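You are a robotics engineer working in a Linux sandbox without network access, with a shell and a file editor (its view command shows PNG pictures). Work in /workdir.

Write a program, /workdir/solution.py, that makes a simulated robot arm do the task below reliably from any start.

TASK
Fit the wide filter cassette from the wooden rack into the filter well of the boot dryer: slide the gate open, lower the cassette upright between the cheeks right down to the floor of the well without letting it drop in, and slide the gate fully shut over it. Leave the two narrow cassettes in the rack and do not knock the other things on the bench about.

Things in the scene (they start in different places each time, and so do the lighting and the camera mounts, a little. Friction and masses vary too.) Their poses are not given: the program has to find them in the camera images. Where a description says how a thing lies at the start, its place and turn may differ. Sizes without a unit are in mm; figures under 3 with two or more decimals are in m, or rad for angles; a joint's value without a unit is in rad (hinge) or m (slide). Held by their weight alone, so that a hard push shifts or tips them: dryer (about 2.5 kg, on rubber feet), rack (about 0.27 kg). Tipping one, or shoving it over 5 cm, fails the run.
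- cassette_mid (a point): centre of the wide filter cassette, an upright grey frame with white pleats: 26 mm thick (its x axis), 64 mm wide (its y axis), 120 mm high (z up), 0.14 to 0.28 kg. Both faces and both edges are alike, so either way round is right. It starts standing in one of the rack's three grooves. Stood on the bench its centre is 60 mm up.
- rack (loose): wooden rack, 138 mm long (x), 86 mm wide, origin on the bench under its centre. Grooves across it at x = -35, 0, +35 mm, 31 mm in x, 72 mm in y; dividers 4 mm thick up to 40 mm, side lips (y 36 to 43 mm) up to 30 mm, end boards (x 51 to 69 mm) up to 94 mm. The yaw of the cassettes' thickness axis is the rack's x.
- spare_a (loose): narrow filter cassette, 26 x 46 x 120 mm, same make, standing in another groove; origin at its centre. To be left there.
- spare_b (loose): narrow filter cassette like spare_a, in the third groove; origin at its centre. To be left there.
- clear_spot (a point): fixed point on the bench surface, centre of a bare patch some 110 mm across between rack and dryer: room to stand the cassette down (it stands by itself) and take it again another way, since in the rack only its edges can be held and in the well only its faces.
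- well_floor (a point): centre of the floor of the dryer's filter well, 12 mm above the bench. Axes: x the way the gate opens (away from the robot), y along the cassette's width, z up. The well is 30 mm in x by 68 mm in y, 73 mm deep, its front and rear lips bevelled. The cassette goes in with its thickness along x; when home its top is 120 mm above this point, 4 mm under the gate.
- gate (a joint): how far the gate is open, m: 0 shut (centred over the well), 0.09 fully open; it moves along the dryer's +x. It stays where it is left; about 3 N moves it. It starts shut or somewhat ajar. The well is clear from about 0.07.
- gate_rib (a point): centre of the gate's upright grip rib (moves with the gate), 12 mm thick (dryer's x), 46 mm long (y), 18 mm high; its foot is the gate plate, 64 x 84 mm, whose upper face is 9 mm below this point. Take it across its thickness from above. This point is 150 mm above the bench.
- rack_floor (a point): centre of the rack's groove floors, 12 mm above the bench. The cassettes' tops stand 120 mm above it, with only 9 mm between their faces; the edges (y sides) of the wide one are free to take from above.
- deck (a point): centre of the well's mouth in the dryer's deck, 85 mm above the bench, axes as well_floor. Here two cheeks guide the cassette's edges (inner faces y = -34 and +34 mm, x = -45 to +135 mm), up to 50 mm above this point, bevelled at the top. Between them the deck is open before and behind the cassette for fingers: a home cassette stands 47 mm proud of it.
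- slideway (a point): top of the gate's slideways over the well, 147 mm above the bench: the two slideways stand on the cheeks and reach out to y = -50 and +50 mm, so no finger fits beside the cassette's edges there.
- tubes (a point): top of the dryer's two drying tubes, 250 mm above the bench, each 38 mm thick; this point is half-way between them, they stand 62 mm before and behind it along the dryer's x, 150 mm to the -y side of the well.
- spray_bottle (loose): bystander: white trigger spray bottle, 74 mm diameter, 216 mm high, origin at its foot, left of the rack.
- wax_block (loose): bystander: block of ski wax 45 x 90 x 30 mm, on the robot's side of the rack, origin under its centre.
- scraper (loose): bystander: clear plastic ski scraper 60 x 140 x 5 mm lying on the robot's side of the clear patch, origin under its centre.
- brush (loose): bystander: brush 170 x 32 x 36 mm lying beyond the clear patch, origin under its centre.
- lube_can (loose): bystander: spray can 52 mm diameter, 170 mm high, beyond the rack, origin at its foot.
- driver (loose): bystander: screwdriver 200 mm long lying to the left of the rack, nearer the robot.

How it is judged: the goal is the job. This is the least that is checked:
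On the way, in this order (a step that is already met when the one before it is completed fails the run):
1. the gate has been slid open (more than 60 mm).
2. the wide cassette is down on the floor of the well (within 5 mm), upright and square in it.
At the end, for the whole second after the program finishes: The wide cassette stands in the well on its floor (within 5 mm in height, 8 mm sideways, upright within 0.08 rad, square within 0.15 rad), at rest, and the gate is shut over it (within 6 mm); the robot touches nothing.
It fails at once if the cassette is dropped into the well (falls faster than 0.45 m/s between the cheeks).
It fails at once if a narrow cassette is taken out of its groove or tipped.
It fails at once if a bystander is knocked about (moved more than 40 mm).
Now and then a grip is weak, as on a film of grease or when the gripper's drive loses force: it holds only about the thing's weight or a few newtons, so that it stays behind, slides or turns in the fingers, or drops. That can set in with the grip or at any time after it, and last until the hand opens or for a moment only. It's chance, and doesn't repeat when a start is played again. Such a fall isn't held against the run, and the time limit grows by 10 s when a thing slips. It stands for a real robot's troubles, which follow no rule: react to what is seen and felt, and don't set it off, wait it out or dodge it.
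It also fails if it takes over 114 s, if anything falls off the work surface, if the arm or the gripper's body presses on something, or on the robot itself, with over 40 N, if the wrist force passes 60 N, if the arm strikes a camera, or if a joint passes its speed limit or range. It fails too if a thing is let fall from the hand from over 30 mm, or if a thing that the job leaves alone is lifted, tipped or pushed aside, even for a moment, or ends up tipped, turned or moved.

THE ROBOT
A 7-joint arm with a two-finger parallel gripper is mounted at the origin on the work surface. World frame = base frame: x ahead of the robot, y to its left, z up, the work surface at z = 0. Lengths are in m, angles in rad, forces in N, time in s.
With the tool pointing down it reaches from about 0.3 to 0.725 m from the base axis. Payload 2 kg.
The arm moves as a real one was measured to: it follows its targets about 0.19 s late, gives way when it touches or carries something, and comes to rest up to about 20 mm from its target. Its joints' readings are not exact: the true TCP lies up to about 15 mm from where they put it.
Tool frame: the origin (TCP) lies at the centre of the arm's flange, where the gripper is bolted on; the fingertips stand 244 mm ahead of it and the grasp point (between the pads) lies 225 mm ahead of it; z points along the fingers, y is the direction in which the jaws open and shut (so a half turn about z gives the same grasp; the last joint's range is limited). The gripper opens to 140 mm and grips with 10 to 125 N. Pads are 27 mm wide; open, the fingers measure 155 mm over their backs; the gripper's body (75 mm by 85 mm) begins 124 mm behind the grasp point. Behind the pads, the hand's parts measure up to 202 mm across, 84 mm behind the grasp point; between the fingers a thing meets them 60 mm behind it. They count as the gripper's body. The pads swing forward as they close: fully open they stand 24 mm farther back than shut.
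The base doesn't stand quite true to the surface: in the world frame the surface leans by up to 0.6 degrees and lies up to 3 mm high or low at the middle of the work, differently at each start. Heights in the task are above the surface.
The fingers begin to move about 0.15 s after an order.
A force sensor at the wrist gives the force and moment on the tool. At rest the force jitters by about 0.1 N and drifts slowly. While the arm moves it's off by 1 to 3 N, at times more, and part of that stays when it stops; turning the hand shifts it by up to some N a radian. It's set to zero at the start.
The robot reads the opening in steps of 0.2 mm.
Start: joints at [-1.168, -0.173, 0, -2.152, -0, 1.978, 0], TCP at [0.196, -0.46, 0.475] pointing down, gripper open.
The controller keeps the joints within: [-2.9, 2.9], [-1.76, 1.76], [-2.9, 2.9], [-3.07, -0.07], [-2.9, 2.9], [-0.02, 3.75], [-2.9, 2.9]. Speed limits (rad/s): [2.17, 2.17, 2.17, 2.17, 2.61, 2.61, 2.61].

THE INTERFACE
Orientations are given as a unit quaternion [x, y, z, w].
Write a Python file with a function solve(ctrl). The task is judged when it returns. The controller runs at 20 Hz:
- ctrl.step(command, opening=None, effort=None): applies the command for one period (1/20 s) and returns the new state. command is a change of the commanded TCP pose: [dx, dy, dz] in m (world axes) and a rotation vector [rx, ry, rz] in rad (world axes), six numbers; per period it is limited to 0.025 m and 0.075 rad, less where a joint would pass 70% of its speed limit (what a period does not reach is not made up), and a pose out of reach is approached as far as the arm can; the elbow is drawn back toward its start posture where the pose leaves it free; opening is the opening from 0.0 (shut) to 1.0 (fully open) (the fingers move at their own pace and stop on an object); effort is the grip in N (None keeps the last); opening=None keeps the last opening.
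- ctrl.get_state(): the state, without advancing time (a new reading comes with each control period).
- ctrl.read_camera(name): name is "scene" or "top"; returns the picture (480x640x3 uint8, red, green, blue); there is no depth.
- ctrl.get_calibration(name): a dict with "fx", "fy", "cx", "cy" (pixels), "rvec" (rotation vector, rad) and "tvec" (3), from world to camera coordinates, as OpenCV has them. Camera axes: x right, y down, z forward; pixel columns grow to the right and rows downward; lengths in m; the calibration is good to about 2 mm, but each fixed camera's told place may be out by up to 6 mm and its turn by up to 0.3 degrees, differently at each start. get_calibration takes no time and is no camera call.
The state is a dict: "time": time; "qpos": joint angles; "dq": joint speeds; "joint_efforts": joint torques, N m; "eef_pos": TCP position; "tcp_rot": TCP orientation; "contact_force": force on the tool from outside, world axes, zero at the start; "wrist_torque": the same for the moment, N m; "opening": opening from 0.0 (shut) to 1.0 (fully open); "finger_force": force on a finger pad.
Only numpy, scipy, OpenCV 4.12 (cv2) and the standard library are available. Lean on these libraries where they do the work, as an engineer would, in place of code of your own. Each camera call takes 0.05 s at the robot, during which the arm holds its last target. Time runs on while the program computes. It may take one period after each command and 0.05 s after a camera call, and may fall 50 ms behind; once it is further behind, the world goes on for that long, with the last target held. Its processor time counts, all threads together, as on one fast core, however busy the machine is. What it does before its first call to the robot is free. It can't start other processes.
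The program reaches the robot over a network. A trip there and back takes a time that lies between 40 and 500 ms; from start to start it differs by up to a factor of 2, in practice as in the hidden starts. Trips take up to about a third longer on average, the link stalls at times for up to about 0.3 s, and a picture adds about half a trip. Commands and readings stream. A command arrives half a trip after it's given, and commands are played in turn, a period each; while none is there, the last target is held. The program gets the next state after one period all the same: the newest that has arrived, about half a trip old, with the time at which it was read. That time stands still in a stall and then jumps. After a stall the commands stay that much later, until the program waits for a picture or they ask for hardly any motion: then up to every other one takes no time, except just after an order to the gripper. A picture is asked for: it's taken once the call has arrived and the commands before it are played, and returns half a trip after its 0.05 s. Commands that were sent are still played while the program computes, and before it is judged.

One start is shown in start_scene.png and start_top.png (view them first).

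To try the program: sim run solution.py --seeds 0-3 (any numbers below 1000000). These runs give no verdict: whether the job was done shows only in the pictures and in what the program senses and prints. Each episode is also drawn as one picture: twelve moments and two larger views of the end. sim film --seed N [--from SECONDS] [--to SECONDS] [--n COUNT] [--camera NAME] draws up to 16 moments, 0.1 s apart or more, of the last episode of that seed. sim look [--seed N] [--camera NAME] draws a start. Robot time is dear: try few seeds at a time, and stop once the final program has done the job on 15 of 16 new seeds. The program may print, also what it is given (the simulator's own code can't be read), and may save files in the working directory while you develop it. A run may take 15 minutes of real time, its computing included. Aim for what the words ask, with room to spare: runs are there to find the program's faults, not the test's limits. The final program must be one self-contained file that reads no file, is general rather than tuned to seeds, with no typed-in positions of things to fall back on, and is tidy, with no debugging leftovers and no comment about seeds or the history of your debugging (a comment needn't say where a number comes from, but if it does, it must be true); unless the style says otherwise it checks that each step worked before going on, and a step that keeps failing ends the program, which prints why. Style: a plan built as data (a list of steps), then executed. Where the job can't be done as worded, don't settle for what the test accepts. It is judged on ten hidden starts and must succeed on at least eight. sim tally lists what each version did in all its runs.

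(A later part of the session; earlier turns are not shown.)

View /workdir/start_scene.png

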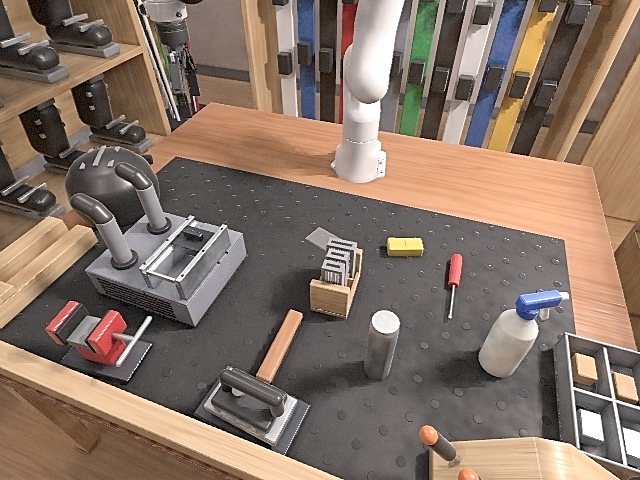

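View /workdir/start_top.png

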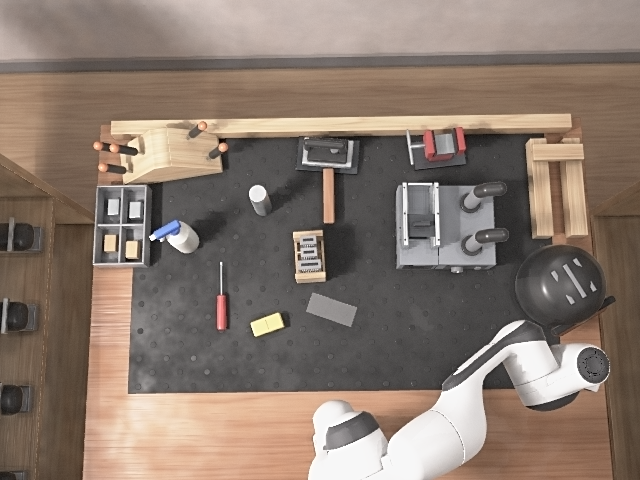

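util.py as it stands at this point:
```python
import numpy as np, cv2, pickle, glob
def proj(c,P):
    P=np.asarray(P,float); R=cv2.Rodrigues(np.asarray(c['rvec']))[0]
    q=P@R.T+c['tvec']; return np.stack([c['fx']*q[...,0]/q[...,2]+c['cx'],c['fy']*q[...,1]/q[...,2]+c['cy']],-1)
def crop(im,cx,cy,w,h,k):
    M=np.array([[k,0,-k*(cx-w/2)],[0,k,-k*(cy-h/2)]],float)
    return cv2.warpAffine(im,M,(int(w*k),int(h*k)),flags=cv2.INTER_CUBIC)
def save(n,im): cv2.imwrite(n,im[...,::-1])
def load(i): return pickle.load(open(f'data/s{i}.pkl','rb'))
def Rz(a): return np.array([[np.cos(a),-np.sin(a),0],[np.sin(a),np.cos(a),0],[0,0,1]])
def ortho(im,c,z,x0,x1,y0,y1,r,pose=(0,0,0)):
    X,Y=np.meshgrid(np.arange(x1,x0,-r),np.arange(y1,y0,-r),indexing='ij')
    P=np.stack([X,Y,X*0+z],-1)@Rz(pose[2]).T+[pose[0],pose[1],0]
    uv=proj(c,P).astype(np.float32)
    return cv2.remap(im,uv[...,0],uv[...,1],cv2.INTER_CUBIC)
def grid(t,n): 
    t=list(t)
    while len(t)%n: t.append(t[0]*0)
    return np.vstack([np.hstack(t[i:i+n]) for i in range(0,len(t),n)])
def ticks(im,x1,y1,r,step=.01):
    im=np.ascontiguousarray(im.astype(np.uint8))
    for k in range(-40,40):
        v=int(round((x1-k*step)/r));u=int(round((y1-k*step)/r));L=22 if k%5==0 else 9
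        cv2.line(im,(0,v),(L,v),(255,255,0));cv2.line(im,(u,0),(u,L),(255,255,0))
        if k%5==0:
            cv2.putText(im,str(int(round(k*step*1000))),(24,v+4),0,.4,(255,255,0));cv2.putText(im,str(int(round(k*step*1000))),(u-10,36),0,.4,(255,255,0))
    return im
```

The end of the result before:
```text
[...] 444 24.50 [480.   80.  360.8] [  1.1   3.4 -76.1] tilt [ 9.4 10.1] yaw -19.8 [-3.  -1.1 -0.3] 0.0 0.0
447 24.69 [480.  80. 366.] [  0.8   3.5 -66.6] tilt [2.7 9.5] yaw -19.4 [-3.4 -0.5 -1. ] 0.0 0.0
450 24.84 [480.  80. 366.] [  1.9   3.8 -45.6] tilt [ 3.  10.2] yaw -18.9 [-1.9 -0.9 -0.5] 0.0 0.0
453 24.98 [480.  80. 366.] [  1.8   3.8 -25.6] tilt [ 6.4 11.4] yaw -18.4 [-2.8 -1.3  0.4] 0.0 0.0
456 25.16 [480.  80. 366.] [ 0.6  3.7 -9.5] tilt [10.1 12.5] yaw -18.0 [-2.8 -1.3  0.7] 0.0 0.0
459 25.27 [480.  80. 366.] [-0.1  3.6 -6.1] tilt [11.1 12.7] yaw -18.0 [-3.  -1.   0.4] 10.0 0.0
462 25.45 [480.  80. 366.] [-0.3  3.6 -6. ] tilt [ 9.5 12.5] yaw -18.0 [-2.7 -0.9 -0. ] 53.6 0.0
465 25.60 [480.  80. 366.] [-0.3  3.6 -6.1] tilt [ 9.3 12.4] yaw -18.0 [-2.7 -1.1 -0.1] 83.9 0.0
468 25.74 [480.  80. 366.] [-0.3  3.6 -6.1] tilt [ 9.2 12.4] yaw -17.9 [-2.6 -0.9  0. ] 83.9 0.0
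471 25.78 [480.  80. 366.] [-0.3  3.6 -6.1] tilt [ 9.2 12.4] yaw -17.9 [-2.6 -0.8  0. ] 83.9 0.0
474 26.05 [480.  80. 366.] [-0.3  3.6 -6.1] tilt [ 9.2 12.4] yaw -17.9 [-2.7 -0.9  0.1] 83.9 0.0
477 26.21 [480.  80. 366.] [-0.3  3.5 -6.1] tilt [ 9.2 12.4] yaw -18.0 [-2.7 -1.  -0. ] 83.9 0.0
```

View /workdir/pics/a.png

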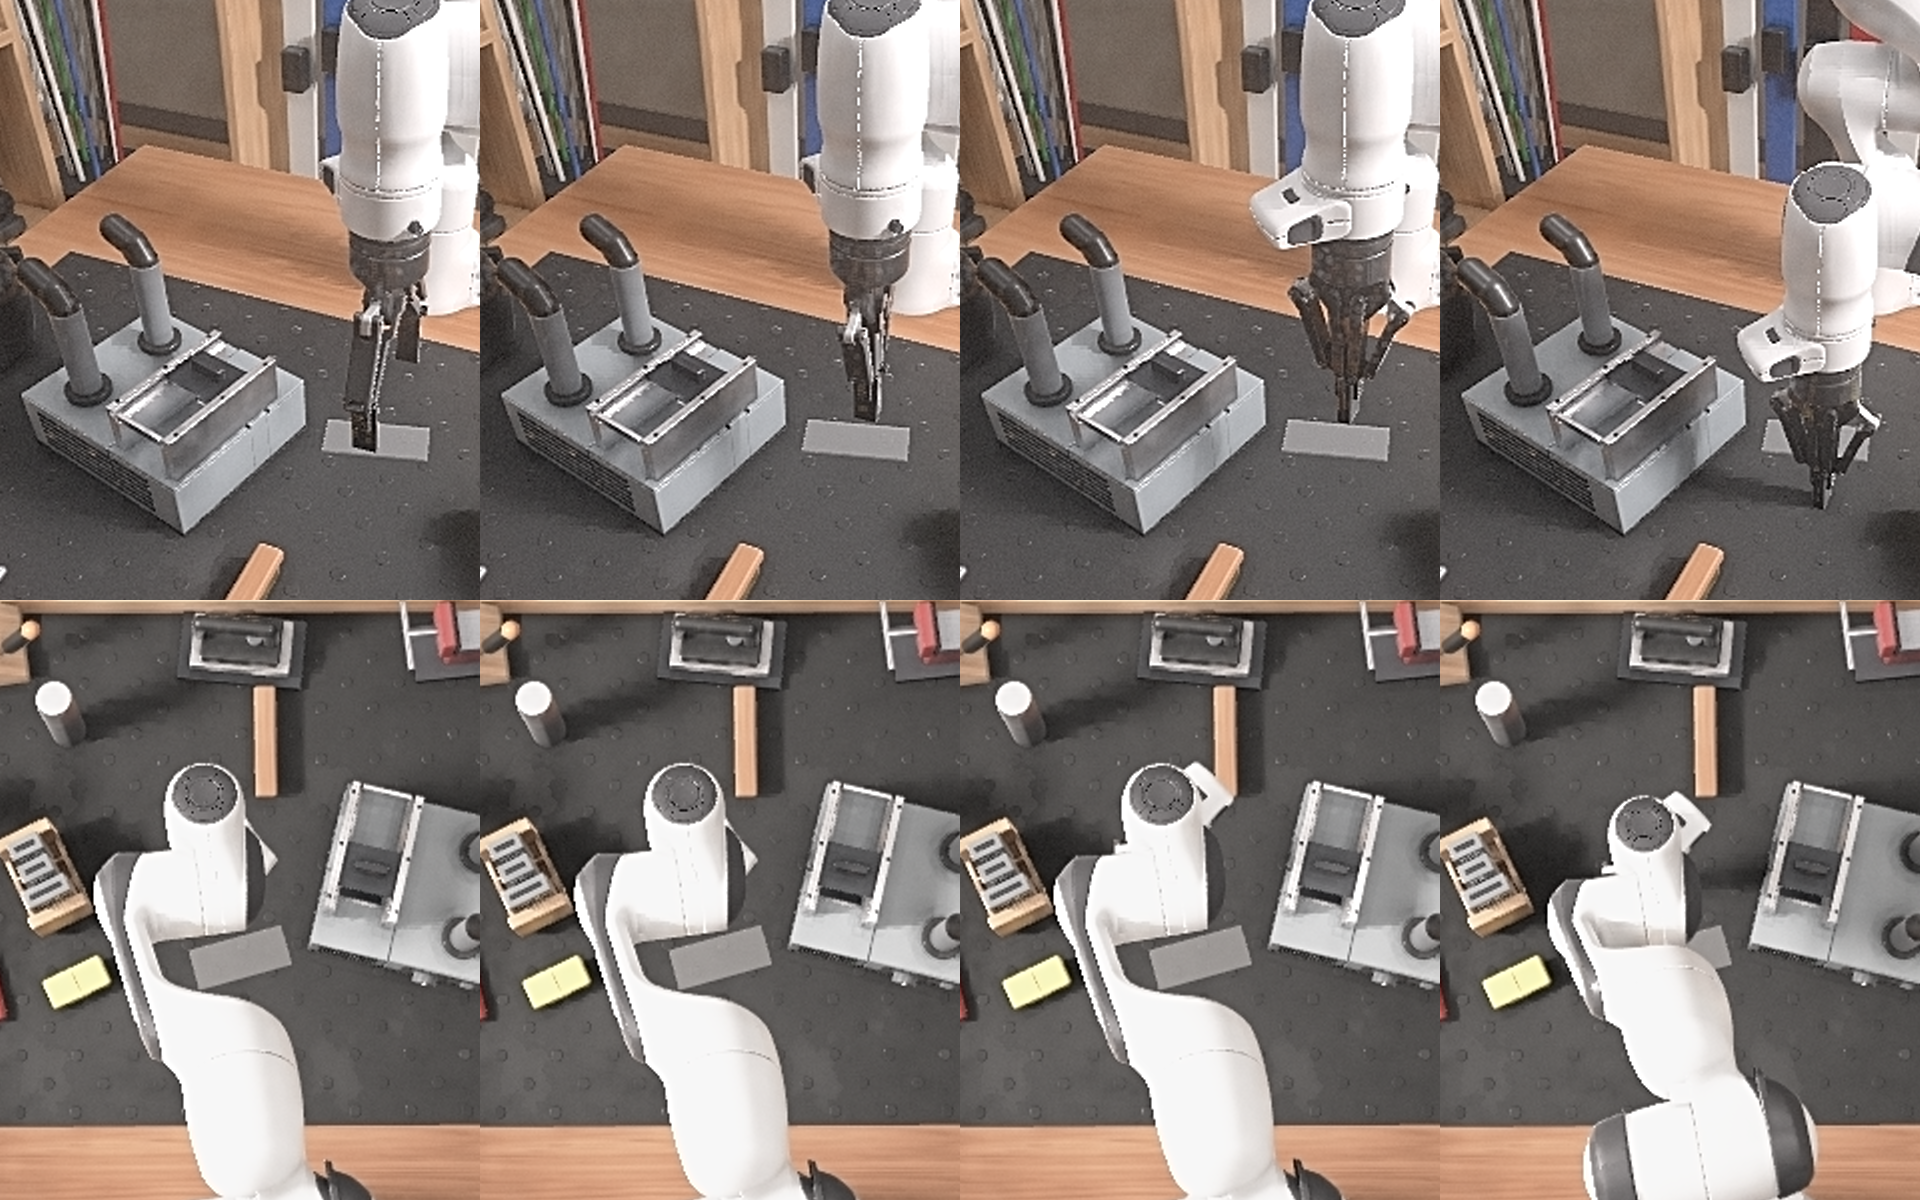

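```bash
cd /workdir; cat > kin.py <<'E'
import numpy as np
DH=[(0,.333,0),(0,0,-1),(0,.316,1),(.0825,0,1),(-.0825,.384,-1),(0,0,1),(.088,.107,1)]
def fk(q):
    T=np.eye(4);Z=[];O=[]
    for (a,d,al),t in zip(DH,q):
        ca,sa=(1,0) if al==0 else (0,al);c,s=np.cos(t),np.sin(t)
        T=T@np.array([[c,-s,0,a],[s*ca,c*ca,-sa,-sa*d],[s*sa,c*sa,ca,ca*d],[0,0,0,1]]);Z.append(T[:3,2]);O.append(T[:3,3])
    Z=np.array(Z);O=np.array(O)
    return T,np.vstack([np.cross(Z,T[:3,3]-O).T,Z.T])
E
python3 - <<'E'
from util import *;from kin import *
from scipy.spatial.transform import Rotation as Ro
log,pics,cs,ct=pickle.load(open('data/exp1.pkl','rb'))
np.set_printoptions(precision=3,suppress=True,linewidth=200)
for k in(0,100,300):
    s=log[k][1];T,J=fk(s['qpos']);print(T[:3,3]-s['eef_pos'],(Ro.from_matrix(T[:3,:3]).inv()*Ro.from_quat(s['tcp_rot'])).as_rotvec(),s['qpos'])
for k in list(range(120,200,6))+list(range(200,470,4)):
    c,s,_=log[k];print(k,c[:3],s['joint_efforts'],np.round((s['qpos']-log[200][1]['qpos'])*1e3,1))
E
```

```text
[-0.  0. -0.] [ 0. -0. -0.] [-1.168 -0.171  0.    -2.153 -0.     1.978  0.   ]
[-0.  0. -0.] [-0. -0. -0.] [-0.209 -0.212  0.347 -2.207  0.096  1.991  1.644]
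[-0.  0. -0.] [ 0. -0. -0.] [ 0.174 -0.139 -0.001 -2.315  0.014  2.164  0.181]
120 [0.48 0.08 0.4 ] [  0.451 -25.13   -1.935  23.26   -0.296   3.209   0.517] [-264.6   -0.8  253.4    0.1   49.8   -0.5 1485.6]
126 [0.48 0.08 0.4 ] [  0.503 -25.314  -1.747  23.154  -0.275   3.127   0.529] [-221.4   -0.8  211.3    0.1   42.5   -0.5 1491.4]
132 [0.48 0.08 0.4 ] [  0.548 -25.311  -1.71   23.115  -0.268   3.134   0.538] [-214.3   -0.8  204.3    0.1   40.9   -0.5 1492.4]
138 [0.48 0.08 0.4 ] [  0.492 -25.357  -1.643  23.104  -0.294   3.124   0.53 ] [-195.5   -0.8  185.9    0.1   37.6   -0.5 1495. ]
144 [0.48 0.08 0.4 ] [  0.497 -25.394  -1.585  23.031  -0.274   3.128   0.545] [-179.3   -0.8  170.1    0.1   34.7   -0.5 1497.2]
150 [0.48 0.08 0.4 ] [  0.512 -25.425  -1.507  23.012  -0.296   3.125   0.541] [-161.8   -0.8  153.     0.1   31.6   -0.5 1499.5]
156 [0.48 0.08 0.4 ] [  0.496 -25.539  -1.403  22.993  -0.292   3.131   0.573] [-136.2   -0.8  128.1    0.    27.4   -0.5 1502.9]
162 [0.48 0.08 0.4 ] [  0.754 -25.549  -1.208  23.029  -0.32    3.118  -0.592] [-129.6   -0.6  123.3    0.    22.4   -0.5 1502.8]
168 [0.48 0.08 0.4 ] [  0.317 -25.598  -1.494  23.03   -0.253   3.13   -0.539] [-105.5   -0.4  104.1    0.    14.8   -0.5 1362.4]
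174 [0.48 0.08 0.4 ] [  0.477 -25.725  -1.203  23.01   -0.309   3.172  -0.489] [ -77.1   -0.2   74.5    0.    11.    -0.5 1051.8]
180 [0.48 0.08 0.4 ] [  0.411 -25.829  -1.109  23.026  -0.286   3.162  -0.446] [-49.1  -0.1  47.    0.    7.1  -0.5 707.6]
186 [0.48 0.08 0.4 ] [  0.438 -25.813  -1.015  23.027  -0.325   3.164  -0.42 ] [-23.6  -0.1  22.1   0.    3.7  -0.1 361.9]
192 [0.48 0.08 0.4 ] [  0.462 -25.878  -0.901  23.006  -0.338   3.132  -0.418] [-4.6 -0.   3.7  0.   1.3  0.  82.3]
198 [0.48 0.08 0.4 ] [  0.477 -25.881  -0.827  23.012  -0.351   3.156  -0.503] [-0.1 -0.  -0.   0.   0.2 -0.   3.6]
200 [0.48 0.08 0.4 ] [  0.462 -25.866  -0.802  23.02   -0.36    3.142  -0.542] [0. 0. 0. 0. 0. 0. 0.]
204 [0.48 0.08 0.4 ] [  0.434 -25.893  -0.723  23.022  -0.334   3.147  -0.54 ] [ 0.  -0.   0.   0.  -0.1 -0.  -2.1]
208 [0.48 0.08 0.4 ] [  0.419 -25.928  -0.692  23.035  -0.38    3.137  -0.551] [ 0.   0.  -0.   0.  -0.1 -0.  -2.5]
212 [0.482 0.08  0.4  ] [  0.374 -25.913  -0.602  23.032  -0.312   3.174  -0.526] [ 0.  -0.   0.   0.  -0.1 -0.  -2.7]
216 [0.482 0.08  0.4  ] [  0.277 -25.851  -0.707  23.41   -0.352   3.153  -0.535] [ 0.   0.6  0.   0.  -0.1  1.3 -2.8]
220 [0.482 0.08  0.4  ] [  0.252 -26.044  -0.65   23.514  -0.361   3.161  -0.527] [ 0.   2.2  0.   0.  -0.1  2.7 -3. ]
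224 [0.484 0.08  0.4  ] [  0.218 -25.97   -0.624  23.486  -0.331   3.156  -0.544] [ 0.   2.5  0.   0.  -0.1  2.9 -3.1]
228 [0.484 0.08  0.4  ] [  0.13  -25.784  -0.667  23.822  -0.352   3.199  -0.513] [ 0.   2.6  0.   0.  -0.1  3.3 -3.2]
232 [0.484 0.08  0.4  ] [  0.101 -26.068  -0.624  23.961  -0.316   3.167  -0.53 ] [ 0.   4.1 -0.   0.  -0.1  5.3 -3.4]
236 [0.486 0.08  0.4  ] [  0.064 -26.077  -0.619  23.963  -0.31    3.155  -0.498] [ 0.   4.6 -0.   0.  -0.1  5.7 -3.5]
240 [0.486 0.08  0.4  ] [  0.036 -26.042  -0.571  23.927  -0.301   3.169  -0.532] [ 0.   4.6  0.   0.  -0.1  5.7 -3.5]
244 [0.486 0.08  0.4  ] [ -0.043 -26.08   -0.628  24.335  -0.346   3.137  -0.526] [ 0.   5.6 -0.   0.  -0.1  7.6 -3.8]
248 [0.486 0.08  0.4  ] [ -0.075 -26.117  -0.636  24.397  -0.32    3.152  -0.546] [ 0.   6.7  0.   0.  -0.1  8.4 -3.9]
252 [0.48 0.08 0.4 ] [ -0.077 -26.112  -0.606  24.377  -0.313   3.136  -0.517] [ 0.   6.8  0.   0.  -0.1  8.5 -3.9]
256 [0.48 0.08 0.4 ] [  0.111 -26.813  -0.34   23.291  -0.305   2.927  -0.503] [ 0.   6.8  0.   0.  -0.1  8.5 -3.9]
260 [0.48 0.08 0.4 ] [  0.116 -26.776  -0.336  23.247  -0.281   2.977  -0.53 ] [ 0.   6.8 -0.   0.  -0.1  8.5 -3.9]
264 [0.48  0.082 0.4  ] [  0.097 -26.805  -0.322  23.243  -0.302   2.933  -0.508] [ 0.   6.8 -0.   0.  -0.1  8.5 -3.9]
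268 [0.48  0.082 0.4  ] [  0.502 -26.73    0.207  23.301  -0.253   2.942  -0.502] [ 0.   6.8  0.  -0.  -0.1  8.5 -3.9]
272 [0.48  0.082 0.4  ] [  0.499 -26.774   0.17   23.324  -0.252   2.953  -0.495] [ 0.2  6.8  0.  -0.  -0.1  8.5 -3.9]
276 [0.48  0.084 0.4  ] [  0.482 -26.753   0.186  23.331  -0.249   2.944  -0.488] [ 0.2  6.8  0.   0.  -0.1  8.5 -3.9]
280 [0.48  0.084 0.4  ] [  0.722 -26.725   0.48   23.348  -0.224   2.961  -0.442] [ 0.3  6.7  0.   0.  -0.1  8.5 -3.9]
284 [0.48  0.084 0.4  ] [  0.417 -26.665   0.321  23.384  -0.186   2.96   -0.394] [ 2.3  6.8 -0.   0.  -0.1  8.5 -3.9]
288 [0.48  0.086 0.4  ] [  0.433 -26.731   0.326  23.384  -0.233   2.961  -0.421] [ 3.5  6.8 -0.   0.  -0.1  8.5 -3.9]
292 [0.48  0.086 0.4  ] [  0.434 -26.698   0.32   23.378  -0.178   2.953  -0.415] [ 3.5  6.7  0.   0.  -0.1  8.5 -3.9]
296 [0.48  0.086 0.4  ] [  0.438 -26.679   0.48   23.435  -0.161   2.978  -0.3  ] [ 5.3  6.8 -0.   0.  -0.1  8.5 -4. ]
300 [0.48  0.086 0.4  ] [  0.442 -26.693   0.493  23.459  -0.168   2.983  -0.298] [ 6.6  6.8 -0.   0.  -0.1  8.5 -3.9]
304 [0.48 0.08 0.4 ] [  0.453 -26.692   0.458  23.435  -0.17    3.001  -0.314] [ 6.6  6.7 -0.   0.  -0.1  8.5 -3.9]
308 [0.48 0.08 0.4 ] [ -0.738 -26.773  -0.855  23.244  -0.267   2.973  -0.437] [ 6.6  6.8 -0.5  0.  -0.1  8.5 -3.9]
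312 [0.48 0.08 0.4 ] [ -0.76  -26.782  -0.843  23.251  -0.309   2.934  -0.437] [ 6.6  6.8 -1.2  0.  -0.1  8.5 -3.9]
316 [0.48  0.08  0.395] [ -0.793 -26.804  -0.836  23.26   -0.293   2.96   -0.454] [ 6.6  6.7 -1.2  0.  -0.1  8.5 -3.9]
320 [0.48  0.08  0.376] [ -0.757 -26.124  -0.799  22.688  -0.259   3.082  -0.452] [ 6.6  6.8 -1.2 -0.1 -0.1  8.5 -3.9]
324 [0.48 0.08 0.35] [ -0.799 -24.762  -0.819  21.977  -0.285   3.133  -0.455] [  6.6  10.5  -1.2 -11.3  -0.1  25.6  -3.9]
328 [0.48  0.08  0.321] [ -0.831 -25.822  -0.717  22.009  -0.301   3.187  -0.45 ] [  6.6  35.7  -1.2 -40.5  -0.1  81.4  -3.9]
332 [0.48  0.08  0.298] [ -0.758 -27.195  -0.662  21.795  -0.292   3.211  -0.492] [  6.6  73.   -1.2 -66.7  -0.1 142.5  -3.9]
336 [0.48  0.08  0.286] [ -0.719 -28.435  -0.55   21.188  -0.348   3.186  -0.504] [  6.6 123.1  -1.2 -92.4  -0.1 217.7  -3.9]
340 [0.48  0.08  0.285] [ -0.72  -29.799  -0.474  20.676  -0.371   3.204  -0.48 ] [   6.6  167.4   -1.2 -106.8   -0.1  273.6   -3.9]
344 [0.48  0.08  0.285] [ -0.715 -30.461  -0.381  20.274  -0.4     3.211  -0.507] [   6.6  193.9   -1.2 -110.7   -0.1  302.4   -3.9]
348 [0.48  0.08  0.285] [ -0.719 -29.975  -0.397  20.036  -0.401   3.145  -0.467] [   6.7  197.5   -1.2 -110.7   -0.1  306.4   -3.9]
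352 [0.48  0.08  0.284] [ -0.682 -29.994  -0.387  20.     -0.4     3.166  -0.512] [   6.6  197.4   -1.2 -110.7   -0.1  306.8   -3.9]
356 [0.48  0.08  0.281] [ -0.703 -29.962  -0.402  20.023  -0.39    3.169  -0.495] [   6.7  197.4   -1.2 -110.7   -0.1  306.9   -3.9]
360 [0.48  0.08  0.278] [ -0.737 -29.144  -0.374  19.483  -0.371   3.136  -0.483] [   6.6  197.7   -1.2 -110.9   -0.1  308.6   -3.9]
364 [0.48  0.08  0.275] [ -0.744 -29.351  -0.361  19.538  -0.364   3.191  -0.483] [   6.6  201.1   -1.2 -112.4   -0.1  314.2   -3.9]
368 [0.48  0.08  0.272] [ -0.725 -29.533  -0.366  19.476  -0.381   3.184  -0.509] [   6.6  207.1   -1.2 -114.    -0.1  321.7   -3.9]
372 [0.48  0.08  0.269] [ -0.722 -29.705  -0.38   19.367  -0.444   3.162  -0.483] [   6.6  213.5   -1.2 -115.1   -0.1  329.    -3.9]
376 [0.48  0.08  0.266] [ -0.709 -29.8    -0.289  19.232  -0.4     3.17   -0.483] [   6.6  220.8   -1.2 -116.3   -0.1  337.5   -3.9]
380 [0.48  0.08  0.263] [ -0.743 -29.88   -0.306  19.135  -0.422   3.182  -0.468] [   6.6  227.4   -1.2 -117.5   -0.1  345.2   -3.9]
384 [0.48 0.08 0.26] [ -0.732 -29.998  -0.325  18.996  -0.397   3.18   -0.471] [   6.6  234.1   -1.2 -118.5   -0.1  353.    -3.9]
388 [0.48  0.08  0.257] [ -0.719 -30.143  -0.307  18.901  -0.413   3.155  -0.479] [   6.6  240.8   -1.2 -119.5   -0.1  360.8   -3.9]
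392 [0.48  0.08  0.254] [ -0.714 -30.248  -0.269  18.815  -0.409   3.16   -0.483] [   6.6  247.7   -1.2 -120.4   -0.1  368.5   -3.9]
396 [0.48  0.08  0.251] [ -0.716 -30.337  -0.284  18.684  -0.383   3.196  -0.478] [   6.6  254.8   -1.2 -121.3   -0.1  376.6   -3.9]
400 [0.48  0.08  0.248] [ -0.747 -30.474  -0.252  18.557  -0.426   3.17   -0.492] [   6.6  261.5   -1.2 -122.    -0.1  384.    -3.9]
404 [0.48  0.08  0.246] [ -0.72  -29.875  -0.242  18.16   -0.429   3.217  -0.48 ] [   6.6  266.8   -1.2 -122.5   -0.1  390.    -3.9]
408 [0.48  0.08  0.246] [ -0.748 -29.082  -0.25   17.707  -0.439   3.286  -0.481] [   6.6  266.8   -1.2 -122.6   -0.1  390.    -3.9]
412 [0.48  0.08  0.246] [ -0.748 -29.003  -0.251  17.647  -0.409   3.313  -0.509] [   6.7  266.8   -1.2 -122.6   -0.1  390.    -3.9]
416 [0.48  0.08  0.246] [ -0.756 -29.012  -0.281  17.673  -0.398   3.317  -0.49 ] [   6.6  266.8   -1.2 -122.6   -0.1  390.    -3.9]
420 [0.48  0.08  0.246] [ -0.754 -29.002  -0.23   17.666  -0.434   3.322  -0.51 ] [   6.6  266.8   -1.2 -122.6   -0.1  390.    -3.9]
424 [0.48  0.08  0.247] [ -0.751 -28.989  -0.224  17.673  -0.455   3.303  -0.493] [   6.7  266.8   -1.2 -122.6   -0.1  390.    -3.9]
428 [0.48  0.08  0.259] [ -0.738 -29.03   -0.237  17.669  -0.431   3.318  -0.505] [   6.6  266.8   -1.2 -122.6   -0.1  390.    -3.9]
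432 [0.48  0.08  0.284] [ -0.745 -31.344  -0.206  19.02   -0.442   3.046  -0.491] [   6.6  266.7   -1.2 -122.6   -0.1  390.    -3.9]
436 [0.48  0.08  0.313] [ -0.706 -33.612  -0.185  20.37   -0.445   2.685  -0.511] [   6.6  266.1   -1.2 -122.6   -0.1  390.    -3.9]
440 [0.48  0.08  0.341] [ -0.684 -31.217  -0.225  20.235  -0.453   1.7    -0.469] [   6.6  224.6   -1.2 -116.9   -0.1  358.9   -3.9]
444 [0.48  0.08  0.361] [ -0.713 -31.383  -0.233  21.183  -0.409   1.696  -0.505] [   6.6  198.8   -1.2 -116.3   -0.1  339.9   -3.9]
448 [0.48  0.08  0.366] [ -0.724 -31.825  -0.287  22.553  -0.388   1.778  -0.517] [  6.6 154.7  -1.2 -99.5  -0.1 271.6  -3.9]
452 [0.48  0.08  0.366] [ -0.752 -29.375  -0.398  22.43   -0.343   1.709  -0.47 ] [  6.6 108.2  -1.2 -78.2  -0.1 206.9  -3.9]
456 [0.48  0.08  0.366] [ -0.8   -27.629  -0.432  22.765  -0.31    1.708  -0.453] [  6.6  63.4  -1.2 -61.9  -0.1 151.1  -3.9]
460 [0.48  0.08  0.366] [ -0.795 -28.263  -0.48   23.377  -0.317   1.793  -0.461] [  6.6  55.4  -1.2 -61.   -0.1 142.5  -3.9]
464 [0.48  0.08  0.366] [ -0.799 -28.254  -0.454  23.359  -0.296   1.788  -0.475] [  6.6  55.4  -1.2 -61.   -0.1 141.5  -3.9]
468 [0.48  0.08  0.366] [ -0.802 -28.245  -0.479  23.34   -0.35    1.794  -0.463] [  6.6  55.4  -1.2 -61.   -0.1 141.3  -3.9]
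```

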